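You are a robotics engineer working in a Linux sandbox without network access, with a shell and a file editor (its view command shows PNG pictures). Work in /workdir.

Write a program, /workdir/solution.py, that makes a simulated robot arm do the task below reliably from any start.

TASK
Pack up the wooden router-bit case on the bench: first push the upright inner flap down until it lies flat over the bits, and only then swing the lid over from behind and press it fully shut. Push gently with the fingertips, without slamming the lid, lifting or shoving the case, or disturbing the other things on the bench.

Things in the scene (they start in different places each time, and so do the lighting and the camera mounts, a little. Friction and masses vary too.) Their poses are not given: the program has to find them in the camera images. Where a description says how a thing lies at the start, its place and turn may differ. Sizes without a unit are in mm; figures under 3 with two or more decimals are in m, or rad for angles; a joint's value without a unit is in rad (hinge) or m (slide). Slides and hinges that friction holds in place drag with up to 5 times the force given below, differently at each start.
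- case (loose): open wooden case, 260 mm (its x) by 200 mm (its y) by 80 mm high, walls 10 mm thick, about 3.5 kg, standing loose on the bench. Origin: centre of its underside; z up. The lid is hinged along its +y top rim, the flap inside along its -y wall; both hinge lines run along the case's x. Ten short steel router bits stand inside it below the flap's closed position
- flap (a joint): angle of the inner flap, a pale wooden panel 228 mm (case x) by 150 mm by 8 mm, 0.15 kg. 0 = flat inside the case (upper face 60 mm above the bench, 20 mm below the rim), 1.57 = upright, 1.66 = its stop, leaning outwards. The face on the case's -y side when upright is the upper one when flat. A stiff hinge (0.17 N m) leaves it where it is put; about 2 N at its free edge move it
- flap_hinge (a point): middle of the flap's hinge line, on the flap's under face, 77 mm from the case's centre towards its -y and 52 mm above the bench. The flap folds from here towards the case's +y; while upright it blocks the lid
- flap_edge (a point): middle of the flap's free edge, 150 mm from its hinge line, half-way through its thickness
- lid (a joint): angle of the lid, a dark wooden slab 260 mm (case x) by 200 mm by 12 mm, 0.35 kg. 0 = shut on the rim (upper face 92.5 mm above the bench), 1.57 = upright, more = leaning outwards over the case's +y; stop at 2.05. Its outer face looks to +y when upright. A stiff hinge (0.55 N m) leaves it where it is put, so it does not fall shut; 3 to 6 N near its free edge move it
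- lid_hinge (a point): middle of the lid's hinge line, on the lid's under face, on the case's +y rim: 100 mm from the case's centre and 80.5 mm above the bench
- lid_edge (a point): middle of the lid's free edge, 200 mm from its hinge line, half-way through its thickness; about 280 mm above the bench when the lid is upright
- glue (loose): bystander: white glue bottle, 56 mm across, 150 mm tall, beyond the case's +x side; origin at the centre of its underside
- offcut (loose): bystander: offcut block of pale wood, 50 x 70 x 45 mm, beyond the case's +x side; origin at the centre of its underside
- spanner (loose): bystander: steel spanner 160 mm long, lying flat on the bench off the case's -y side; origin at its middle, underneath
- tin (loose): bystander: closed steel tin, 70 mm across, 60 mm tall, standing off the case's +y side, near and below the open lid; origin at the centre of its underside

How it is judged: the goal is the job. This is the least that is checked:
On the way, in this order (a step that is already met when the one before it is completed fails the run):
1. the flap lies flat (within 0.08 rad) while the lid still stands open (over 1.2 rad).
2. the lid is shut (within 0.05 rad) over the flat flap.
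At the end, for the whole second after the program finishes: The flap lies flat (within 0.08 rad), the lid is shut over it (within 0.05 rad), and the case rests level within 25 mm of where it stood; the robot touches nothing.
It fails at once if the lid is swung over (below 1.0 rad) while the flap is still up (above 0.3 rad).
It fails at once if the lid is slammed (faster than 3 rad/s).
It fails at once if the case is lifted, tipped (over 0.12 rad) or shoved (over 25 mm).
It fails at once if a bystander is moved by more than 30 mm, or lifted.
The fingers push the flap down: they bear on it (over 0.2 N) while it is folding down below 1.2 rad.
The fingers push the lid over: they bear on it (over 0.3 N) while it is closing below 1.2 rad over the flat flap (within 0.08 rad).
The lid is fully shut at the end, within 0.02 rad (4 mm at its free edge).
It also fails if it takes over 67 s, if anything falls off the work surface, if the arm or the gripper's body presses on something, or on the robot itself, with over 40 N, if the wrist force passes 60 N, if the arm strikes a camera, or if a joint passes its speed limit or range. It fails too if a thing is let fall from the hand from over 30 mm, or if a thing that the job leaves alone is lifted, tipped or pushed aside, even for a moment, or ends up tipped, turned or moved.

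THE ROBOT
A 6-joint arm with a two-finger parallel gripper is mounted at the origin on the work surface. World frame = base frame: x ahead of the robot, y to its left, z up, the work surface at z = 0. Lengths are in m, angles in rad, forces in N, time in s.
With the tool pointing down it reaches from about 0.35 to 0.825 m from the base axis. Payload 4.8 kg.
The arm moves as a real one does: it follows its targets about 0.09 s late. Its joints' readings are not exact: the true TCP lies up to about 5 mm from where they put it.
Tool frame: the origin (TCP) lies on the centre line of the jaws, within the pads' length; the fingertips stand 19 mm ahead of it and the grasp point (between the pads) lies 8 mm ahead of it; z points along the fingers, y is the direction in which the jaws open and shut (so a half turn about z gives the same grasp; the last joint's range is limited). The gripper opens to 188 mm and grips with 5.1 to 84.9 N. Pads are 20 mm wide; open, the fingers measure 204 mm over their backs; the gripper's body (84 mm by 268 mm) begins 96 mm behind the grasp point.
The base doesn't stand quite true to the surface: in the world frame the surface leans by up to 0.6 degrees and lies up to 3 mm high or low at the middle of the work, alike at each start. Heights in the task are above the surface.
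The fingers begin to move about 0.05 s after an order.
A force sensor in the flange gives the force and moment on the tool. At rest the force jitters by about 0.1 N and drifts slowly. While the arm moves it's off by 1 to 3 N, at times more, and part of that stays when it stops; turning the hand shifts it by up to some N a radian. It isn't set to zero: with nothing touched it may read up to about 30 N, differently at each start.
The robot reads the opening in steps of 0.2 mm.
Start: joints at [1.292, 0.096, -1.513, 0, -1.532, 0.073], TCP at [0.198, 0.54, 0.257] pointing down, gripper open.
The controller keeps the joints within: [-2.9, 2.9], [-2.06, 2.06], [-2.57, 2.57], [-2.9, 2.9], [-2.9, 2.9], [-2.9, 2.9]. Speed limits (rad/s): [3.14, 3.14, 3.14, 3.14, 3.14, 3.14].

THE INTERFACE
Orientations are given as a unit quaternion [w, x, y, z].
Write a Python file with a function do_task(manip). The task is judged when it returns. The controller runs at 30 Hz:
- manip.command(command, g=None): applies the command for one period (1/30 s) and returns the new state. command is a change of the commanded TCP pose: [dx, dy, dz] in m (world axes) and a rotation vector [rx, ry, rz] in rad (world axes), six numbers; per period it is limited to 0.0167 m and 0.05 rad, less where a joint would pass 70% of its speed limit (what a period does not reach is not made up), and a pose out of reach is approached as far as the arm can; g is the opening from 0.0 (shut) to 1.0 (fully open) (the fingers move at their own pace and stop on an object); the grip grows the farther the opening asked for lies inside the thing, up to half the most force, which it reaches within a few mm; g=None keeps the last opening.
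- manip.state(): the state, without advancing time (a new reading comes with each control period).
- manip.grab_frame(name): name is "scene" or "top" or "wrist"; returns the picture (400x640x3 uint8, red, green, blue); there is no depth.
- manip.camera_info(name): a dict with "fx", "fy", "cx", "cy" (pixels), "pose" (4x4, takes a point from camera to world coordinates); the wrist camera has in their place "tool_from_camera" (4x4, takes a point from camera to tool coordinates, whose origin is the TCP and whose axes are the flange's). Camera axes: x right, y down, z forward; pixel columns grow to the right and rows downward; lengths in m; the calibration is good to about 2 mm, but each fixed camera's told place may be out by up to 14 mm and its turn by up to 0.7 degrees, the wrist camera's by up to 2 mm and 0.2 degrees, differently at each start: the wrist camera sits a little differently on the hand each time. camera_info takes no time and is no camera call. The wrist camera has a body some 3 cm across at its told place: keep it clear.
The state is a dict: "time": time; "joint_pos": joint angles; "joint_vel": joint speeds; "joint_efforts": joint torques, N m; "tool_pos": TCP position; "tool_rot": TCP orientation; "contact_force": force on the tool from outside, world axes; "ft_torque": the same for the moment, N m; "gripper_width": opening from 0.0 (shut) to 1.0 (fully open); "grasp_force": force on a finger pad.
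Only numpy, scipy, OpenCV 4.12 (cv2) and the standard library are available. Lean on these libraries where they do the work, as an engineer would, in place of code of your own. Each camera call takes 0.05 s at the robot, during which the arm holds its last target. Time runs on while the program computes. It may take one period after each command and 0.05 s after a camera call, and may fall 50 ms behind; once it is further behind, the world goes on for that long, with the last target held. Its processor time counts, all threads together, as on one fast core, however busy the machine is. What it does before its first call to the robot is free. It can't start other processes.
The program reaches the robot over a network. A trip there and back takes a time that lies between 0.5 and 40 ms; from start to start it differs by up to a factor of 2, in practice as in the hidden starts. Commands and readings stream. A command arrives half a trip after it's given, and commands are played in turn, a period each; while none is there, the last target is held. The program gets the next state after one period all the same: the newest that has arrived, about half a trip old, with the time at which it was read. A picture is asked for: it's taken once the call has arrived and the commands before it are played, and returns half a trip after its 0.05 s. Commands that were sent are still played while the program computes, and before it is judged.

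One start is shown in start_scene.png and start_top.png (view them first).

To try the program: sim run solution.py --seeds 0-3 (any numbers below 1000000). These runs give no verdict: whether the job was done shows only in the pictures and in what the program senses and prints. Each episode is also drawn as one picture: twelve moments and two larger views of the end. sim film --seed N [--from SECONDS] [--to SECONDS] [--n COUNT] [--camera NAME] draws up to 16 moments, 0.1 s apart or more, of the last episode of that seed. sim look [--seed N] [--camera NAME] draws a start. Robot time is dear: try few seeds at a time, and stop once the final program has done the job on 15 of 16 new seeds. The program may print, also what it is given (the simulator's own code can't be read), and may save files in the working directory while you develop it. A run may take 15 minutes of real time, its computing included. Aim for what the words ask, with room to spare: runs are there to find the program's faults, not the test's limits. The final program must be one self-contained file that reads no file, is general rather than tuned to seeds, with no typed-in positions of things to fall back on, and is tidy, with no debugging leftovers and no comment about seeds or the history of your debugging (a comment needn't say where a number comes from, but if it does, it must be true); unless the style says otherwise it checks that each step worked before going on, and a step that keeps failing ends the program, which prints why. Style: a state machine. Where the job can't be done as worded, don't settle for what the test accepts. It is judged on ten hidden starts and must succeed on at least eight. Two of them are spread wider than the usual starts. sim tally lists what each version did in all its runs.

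```bash
cd /workdir; ls -la; sim --help; nproc; python3 -V
```

View /workdir/start_scene.png

View /workdir/start_top.png

```text
total 672
drwxr-xr-x  3 agent agent   4096 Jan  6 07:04 .
drwxr-xr-x 23 root  root    4096 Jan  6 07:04 ..
drwxr-xr-x  2 agent agent   4096 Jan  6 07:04 pics
-rw-r--r--  1 agent agent 337749 Jan  1  1970 start_scene.png
-rw-r--r--  1 agent agent 332448 Jan  1  1970 start_top.png
usage: sim [-h] {run,look,film,tally} ...

positional arguments:
  {run,look,film,tally}

options:
  -h, --help            show this help message and exit
4
Python 3.13.15
```

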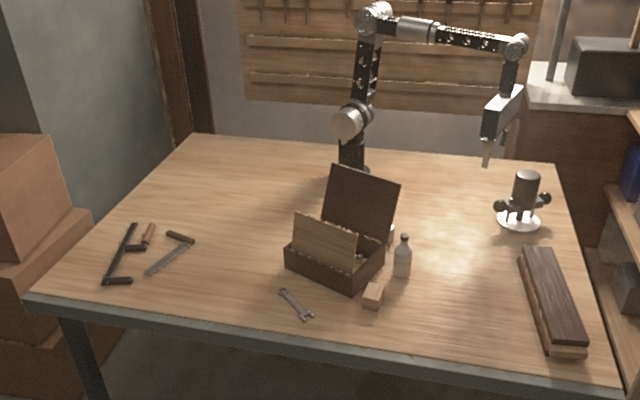

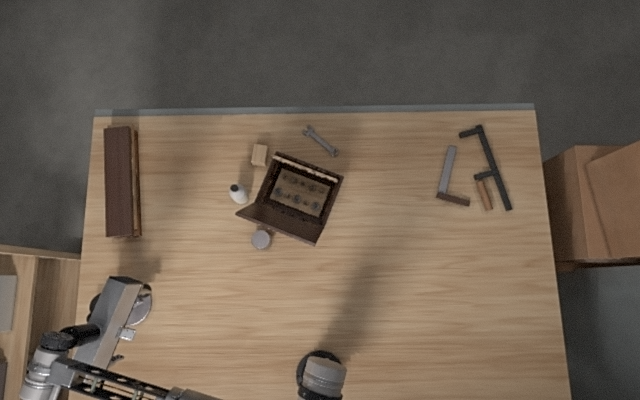

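```bash
cd /workdir; for c in run look film tally; do sim $c --help; done; for s in 0 1 2 3 4 5 6 7; do sim look --seed $s; done; ls pics; python3 -c "import matplotlib; print('mpl')"
```

```text
usage: sim run [-h] [--seeds SEEDS] [--film] program

positional arguments:
  program

options:
  -h, --help     show this help message and exit
  --seeds SEEDS
  --film
usage: sim look [-h] [--seed SEED] [--camera CAMERA]

options:
  -h, --help       show this help message and exit
  --seed SEED
  --camera CAMERA
usage: sim film [-h] [--seed SEED] [--from START] [--to STOP] [--n N]
                [--camera CAMERA]

options:
  -h, --help       show this help message and exit
  --seed SEED
  --from START
  --to STOP
  --n N
  --camera CAMERA
usage: sim tally [-h] [program]

positional arguments:
  program

options:
  -h, --help  show this help message and exit
picture: /workdir/pics/look_1.png
picture: /workdir/pics/look_2.png
picture: /workdir/pics/look_3.png
picture: /workdir/pics/look_4.png
picture: /workdir/pics/look_5.png
picture: /workdir/pics/look_6.png
picture: /workdir/pics/look_7.png
picture: /workdir/pics/look_8.png
look_1.png
look_2.png
look_3.png
look_4.png
look_5.png
look_6.png
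look_7.png
look_8.png
Traceback (most recent call last):
  File "<string>", line 1, in <module>
    import matplotlib; print('mpl')
    ^^^^^^^^^^^^^^^^^
ModuleNotFoundError: No module named 'matplotlib'
```

```bash
cd /workdir; for s in 0 1 2 3 4 5 6 7 8 9 10 11; do sim look --seed $s --camera top; done >/dev/null; sim look --seed 0 --camera wrist; python3 -c "
import cv2,numpy as np
a=[cv2.imread(f'pics/look_{i}.png') for i in range(1,22)]
print([x.shape for x in a])
cv2.imwrite('m1.png',np.vstack([np.hstack(a[i:i+2]) for i in range(0,8,2)]))
cv2.imwrite('m2.png',np.vstack([np.hstack(a[i:i+3]) for i in range(8,20,3)]))
"
```

View /workdir/m1.png

View /workdir/m2.png

```text
picture: /workdir/pics/look_21.png
[(400, 640, 3), (400, 640, 3), (400, 640, 3), (400, 640, 3), (400, 640, 3), (400, 640, 3), (400, 640, 3), (400, 640, 3), (400, 640, 3), (400, 640, 3), (400, 640, 3), (400, 640, 3), (400, 640, 3), (400, 640, 3), (400, 640, 3), (400, 640, 3), (400, 640, 3), (400, 640, 3), (400, 640, 3), (400, 640, 3), (400, 640, 3)]
```

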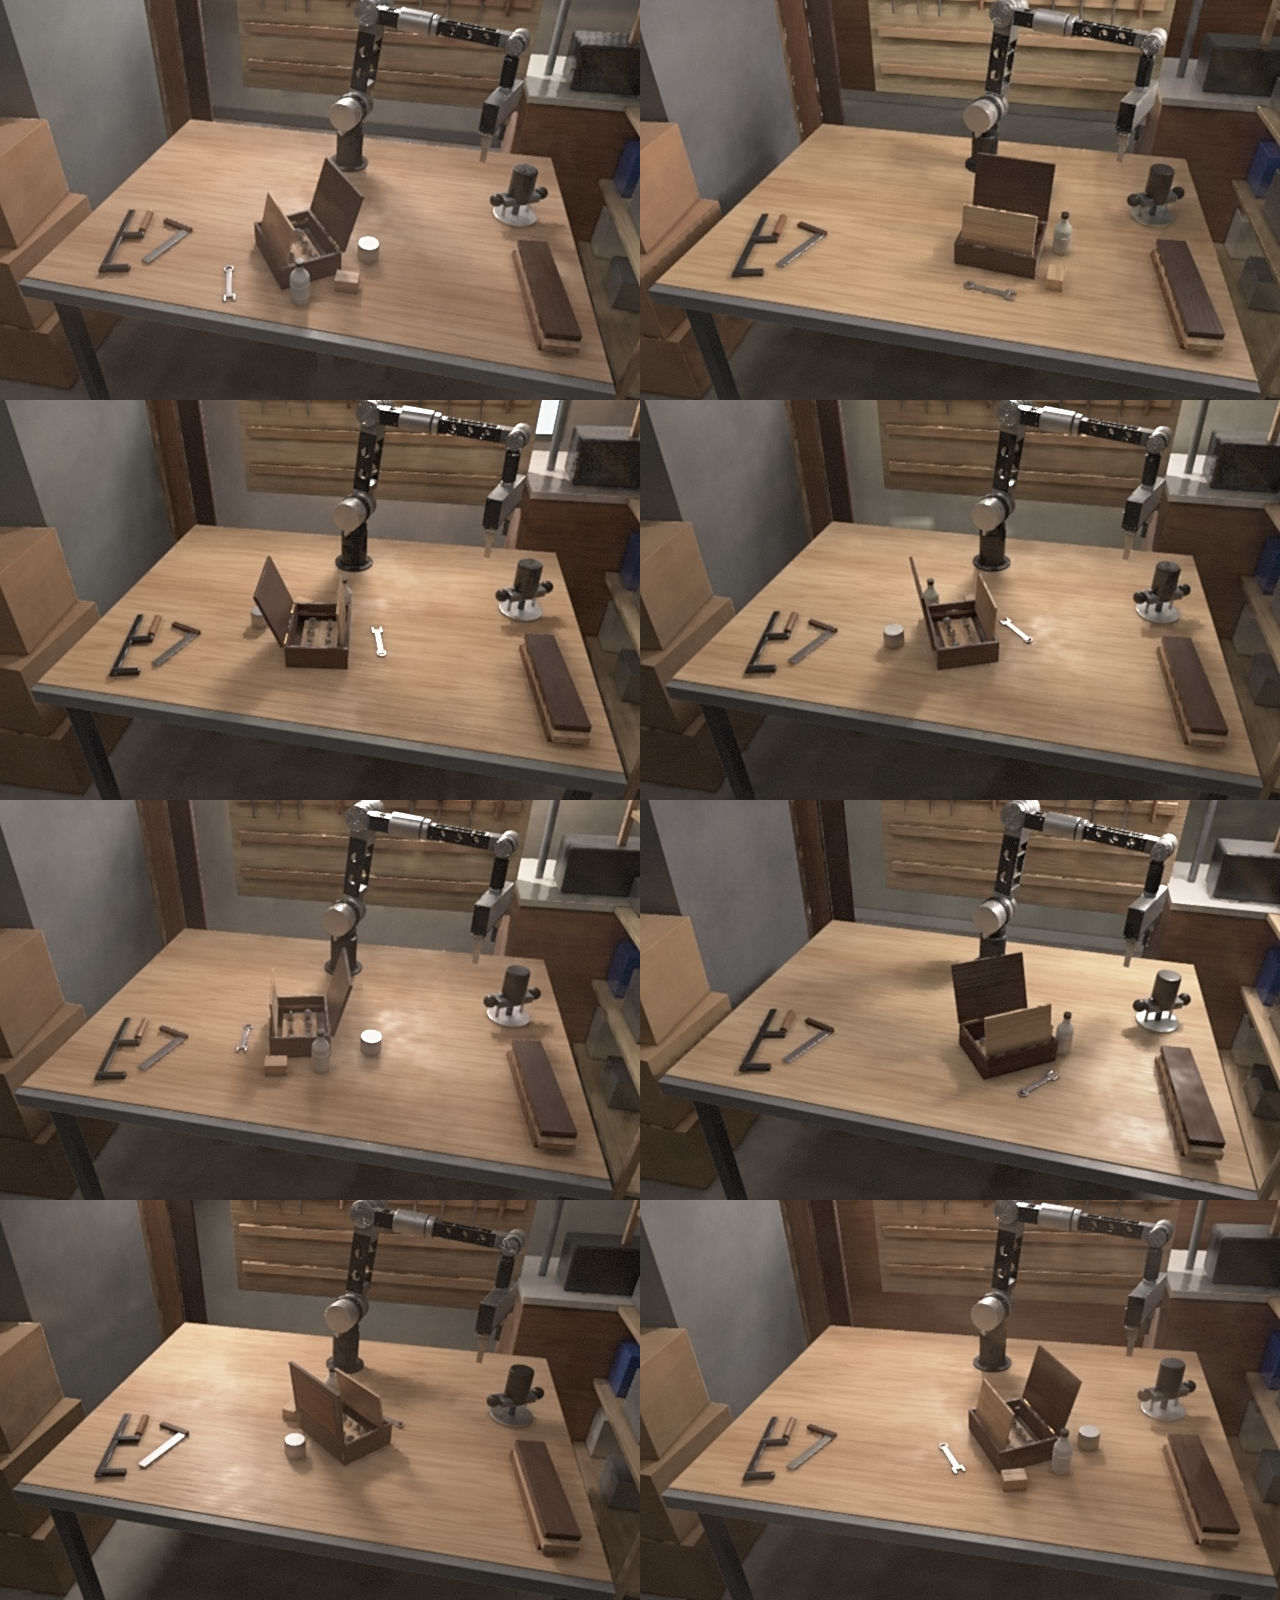

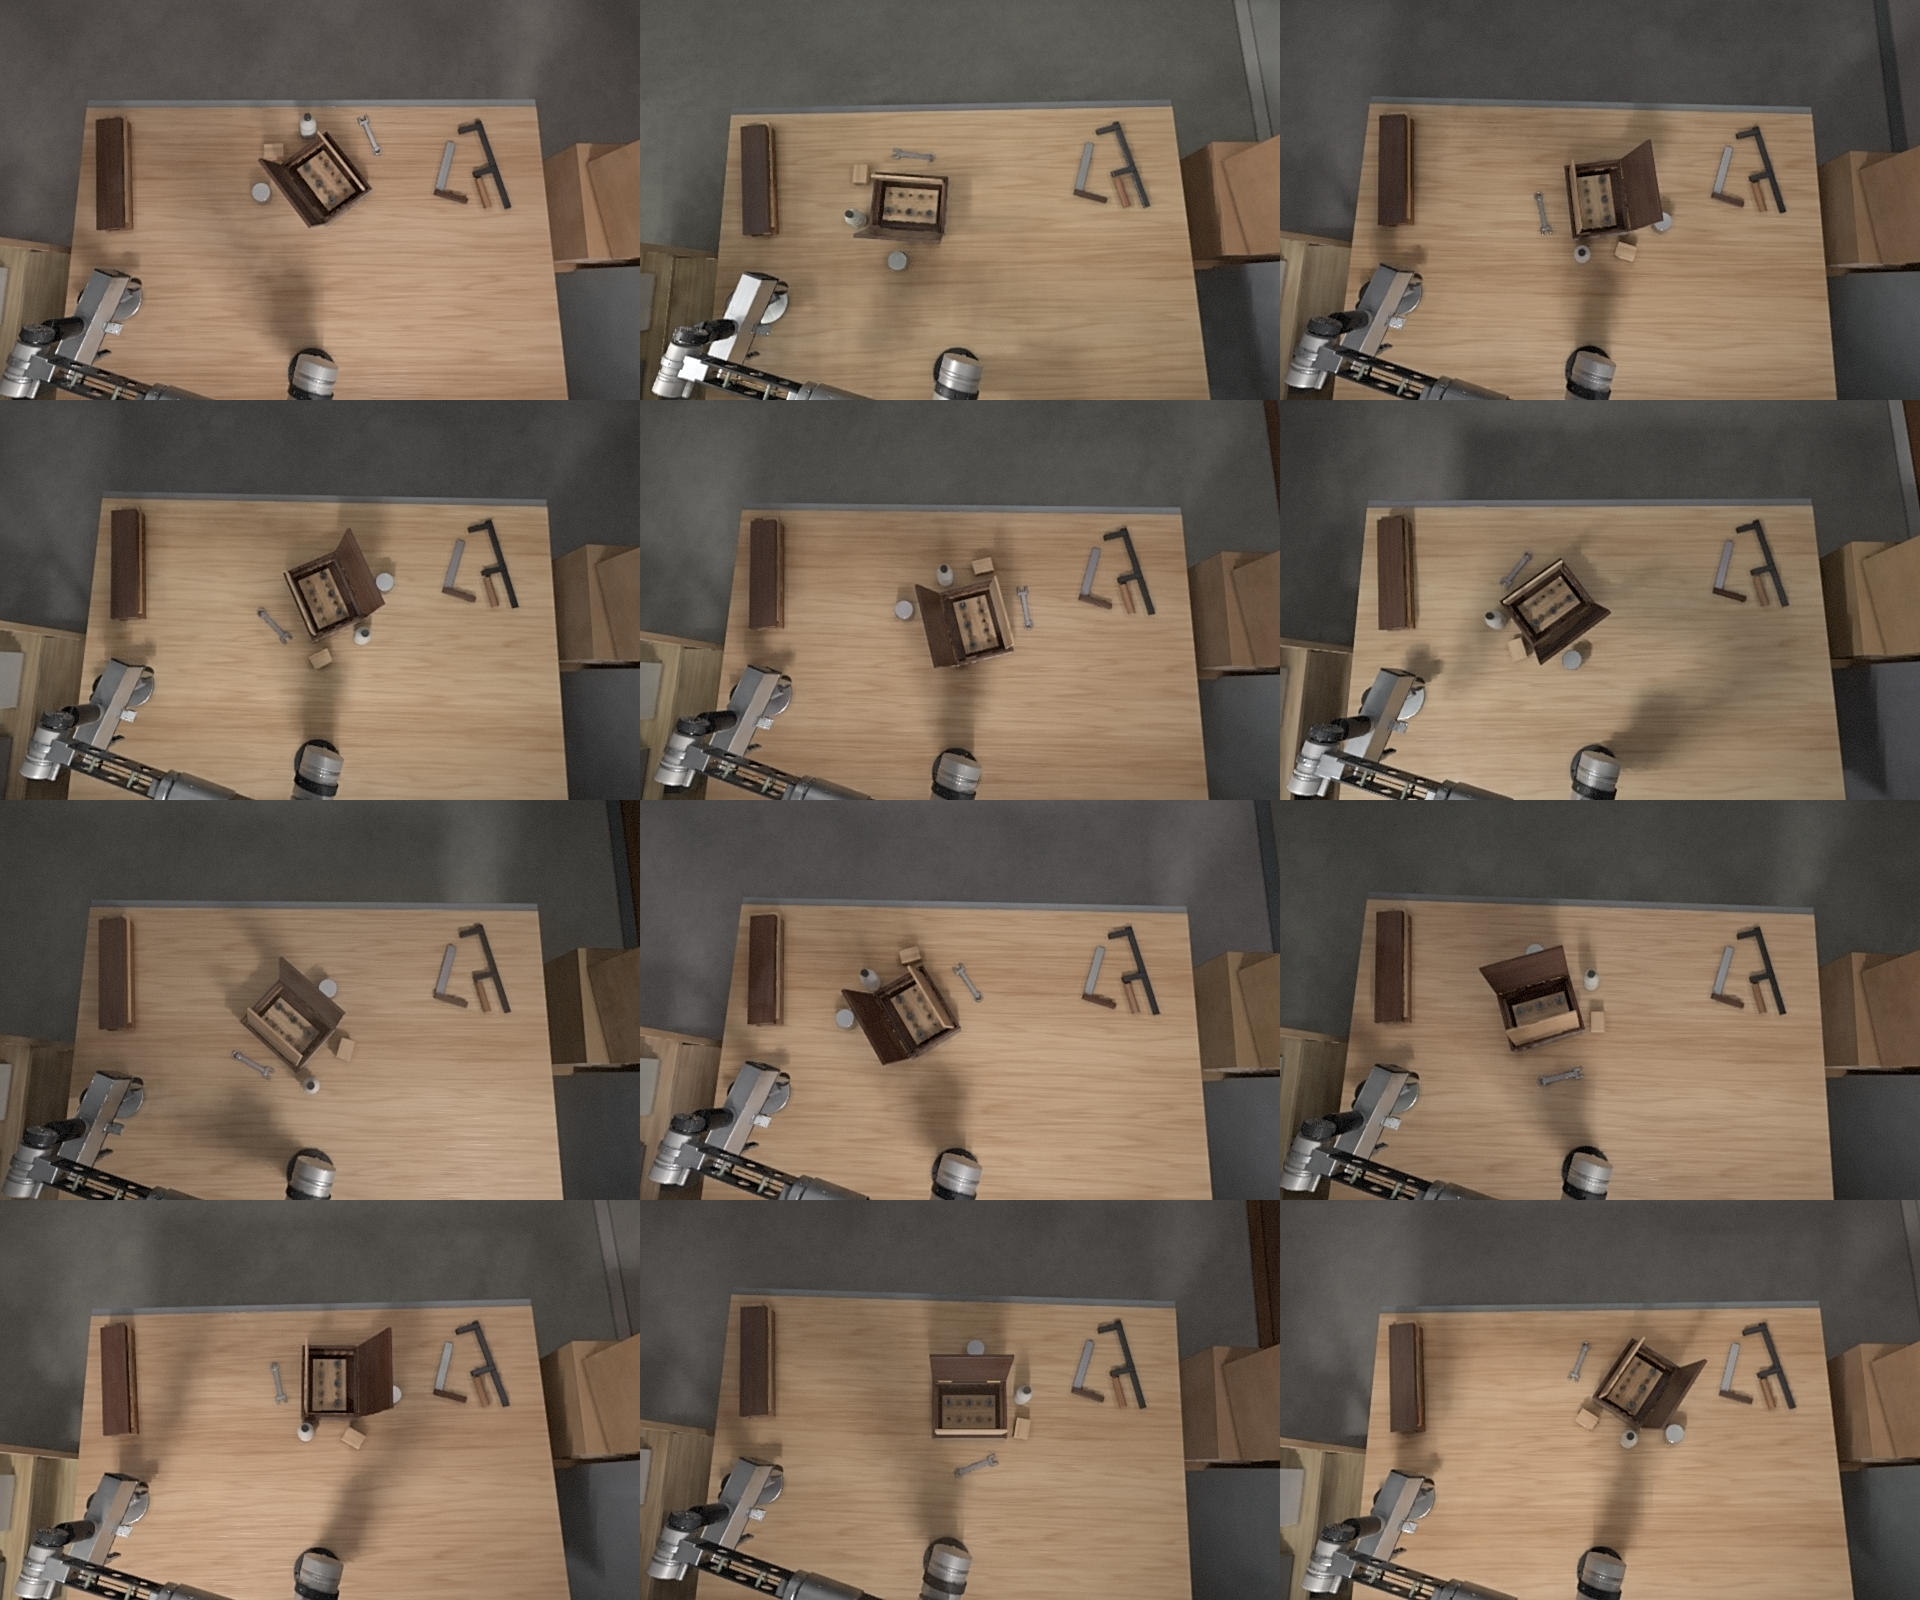

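```bash
cd /workdir; mkdir -p data; cat > probe.py <<'E'
import numpy as np, pickle, time
from scipy.spatial.transform import Rotation as Ro
def R(s): return Ro.from_quat(np.roll(s['tool_rot'],-1))
def do_task(m):
    log=[];fr=[]
    s=m.state(); print(s)
    for n in ('scene','top','wrist'):
        print(n,m.camera_info(n)); fr.append((n,m.grab_frame(n),m.camera_info(n),m.state()))
    cur=[np.array(s['tool_pos']),R(s)]
    print(cur[1].as_matrix())
    def go(p,r,T):
        p=np.array(p);n=int(T*30);p0,r0=cur;rv=(r*r0.inv()).as_rotvec();u0=0
        for i in range(1,n+1):
            u=(1-np.cos(np.pi*i/n))/2
            log.append(m.command(np.r_[(p-p0)*(u-u0),rv*(u-u0)],0.0));u0=u
        cur[:]=[p,r]
        for i in range(12): log.append(m.command(np.zeros(6)))
        s=m.state();print(np.round(s['tool_pos']-p,4),np.round(s['joint_pos'],2),np.round(s['contact_force'],1))
        for n in ('wrist','scene'): fr.append((n,m.grab_frame(n),m.camera_info(n),s))
    r0=cur[1]
    go([.2,.5,.42],r0,1.2)
    r1=Ro.from_euler('z',-1.22)*r0
    go([.5,.0,.45],r1,2.5)
    go([.6,.0,.45],r1,1)
    go([.55,.2,.42],Ro.from_euler('x',-.4)*r1,1.5)
    go([.55,-.2,.42],Ro.from_euler('x',.4)*r1,2.5)
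    go([.4,0,.42],Ro.from_euler('y',-.4)*Ro.from_euler('z',.8)*r1,2)
    pickle.dump((log,fr),open('data/p_%d.pkl'%(time.time()*1000),'wb'))
E
sim run probe.py --seeds 0; ls data pics
```

```text
seed 0: ran (15.59 s)
  peaks (forces smoothed over 0.04 s; joint_speed as a share of its limit): {'wrist_N': 3.45, 'joint_speed': 0.27}
  printed:
    {'time': 0.0, 'joint_pos': array([ 1.29144411,  0.10128033, -1.5132332 ,  0.00464874, -1.52810508,
            0.07315381]), 'joint_vel': array([ 1.36804511e-03, -8.38808079e-04, -1.52427633e-03, -1.09144813e-03,
           -2.48563545e-03, -7.06859287e-06]), 'joint_efforts': array([ 3.27962393e-02, -2.27116312e+01,  2.57443592e+01, -1.27355270e+00,
           -3.93996857e-02,  1.73622758e-02]), 'tool_pos': array([0.19721707, 0.54149744, 0.25434387]), 'tool_rot': array([-0.00147884,  0.82019255,  0.57208262, -0.00186247]), 'contact_force': array([  9.20224325,  17.45496792, -29.22228719]), 'ft_torque': array([ 0.42732147, -0.54348926, -0.18922375]), 'grasp_force': 0.0, 'gripper_width': 0.9998724489795918}
    scene {'fx': 524.3661621372679, 'fy': 524.3661621372679, 'cx': 318.9118278306825, 'cy': 198.09297108687883, 'pose': array([[-0.22432148,  0.52736834, -0.81948917,  1.93690399],
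           [ 0.97425317,  0.14086037, -0.17603724,  0.30493917],
           [ 0.02259708, -0.83787886, -0.54538829,  1.11303868],
           [ 0.        ,  0.        ,  0.        ,  1.        ]])}
    top {'fx': 413.16649981787236, 'fy': 413.16649981787236, 'cx': 316.7398580775653, 'cy': 201.76559522615702, 'pose': array([[-0.01297533, -0.98266188,  0.18495207,  0.31392343],
           [-0.99986898,  0.01454109,  0.00711185, -0.02862005],
           [-0.00967795, -0.18483556, -0.98272181,  1.46953716],
           [ 0.        ,  0.        ,  0.        ,  1.        ]])}
    wrist {'fx': 313.42438006028084, 'fy': 313.42438006028084, 'cx': 321.75074781942806, 'cy': 201.27953923734123, 'tool_from_camera': array([[-1.44574679e-03, -9.75492595e-01, -2.20027515e-01,
             7.05042118e-02],
           [ 9.99998701e-01, -1.56707048e-03,  3.76865296e-04,
            -5.96745086e-03],
           [-7.12427928e-04, -2.20026684e-01,  9.75493593e-01,
            -1.83830159e-01],
           [ 0.00000000e+00,  0.00000000e+00,  0.00000000e+00,
             1.00000000e+00]])}
    [[ 3.45436020e-01  9.38430296e-01 -4.74719937e-03]
     [ 9.38441313e-01 -3.45438583e-01  2.94901364e-04]
     [-1.36312145e-03 -4.55683757e-03 -9.99988689e-01]]
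    [ 0.0008 -0.0019  0.0036] [ 1.27  0.05 -1.25  0.   -1.84  0.05] [  9.4  17.9 -29.6]
    [ 0.0008 -0.0028  0.0032] [ 0.08 -0.02 -1.27 -0.   -1.9   0.08] [ 12.7  13.3 -29.6]
    [ 0.0012 -0.0012  0.003 ] [ 0.07  0.25 -0.97  0.   -1.92  0.07] [ 13.2  13.6 -29.6]
    [ 0.0008 -0.0016  0.0032] [ 0.61  0.33 -1.02 -0.36 -2.    0.49] [ 13.4  12.7 -29.3]
    [ 0.0014 -0.0004  0.0032] [-0.49  0.33 -0.94  0.39 -2.03 -0.35] [ 13.   13.4 -28.9]
    [ 0.0005 -0.0015  0.0031] [ 0.15 -0.66 -1.86 -0.06 -1.55 -0.66] [ 10.9  16.8 -27.9]
seed 0 drawn, picture: /workdir/pics/film_1_0.png
1 run
data:
p_1799219174917.pkl

pics:
film_1_0.png
look_1.png
look_10.png
look_11.png
look_12.png
look_13.png
look_14.png
look_15.png
look_16.png
look_17.png
look_18.png
look_19.png
look_2.png
look_20.png
look_21.png
look_3.png
look_4.png
look_5.png
look_6.png
look_7.png
look_8.png
look_9.png
```

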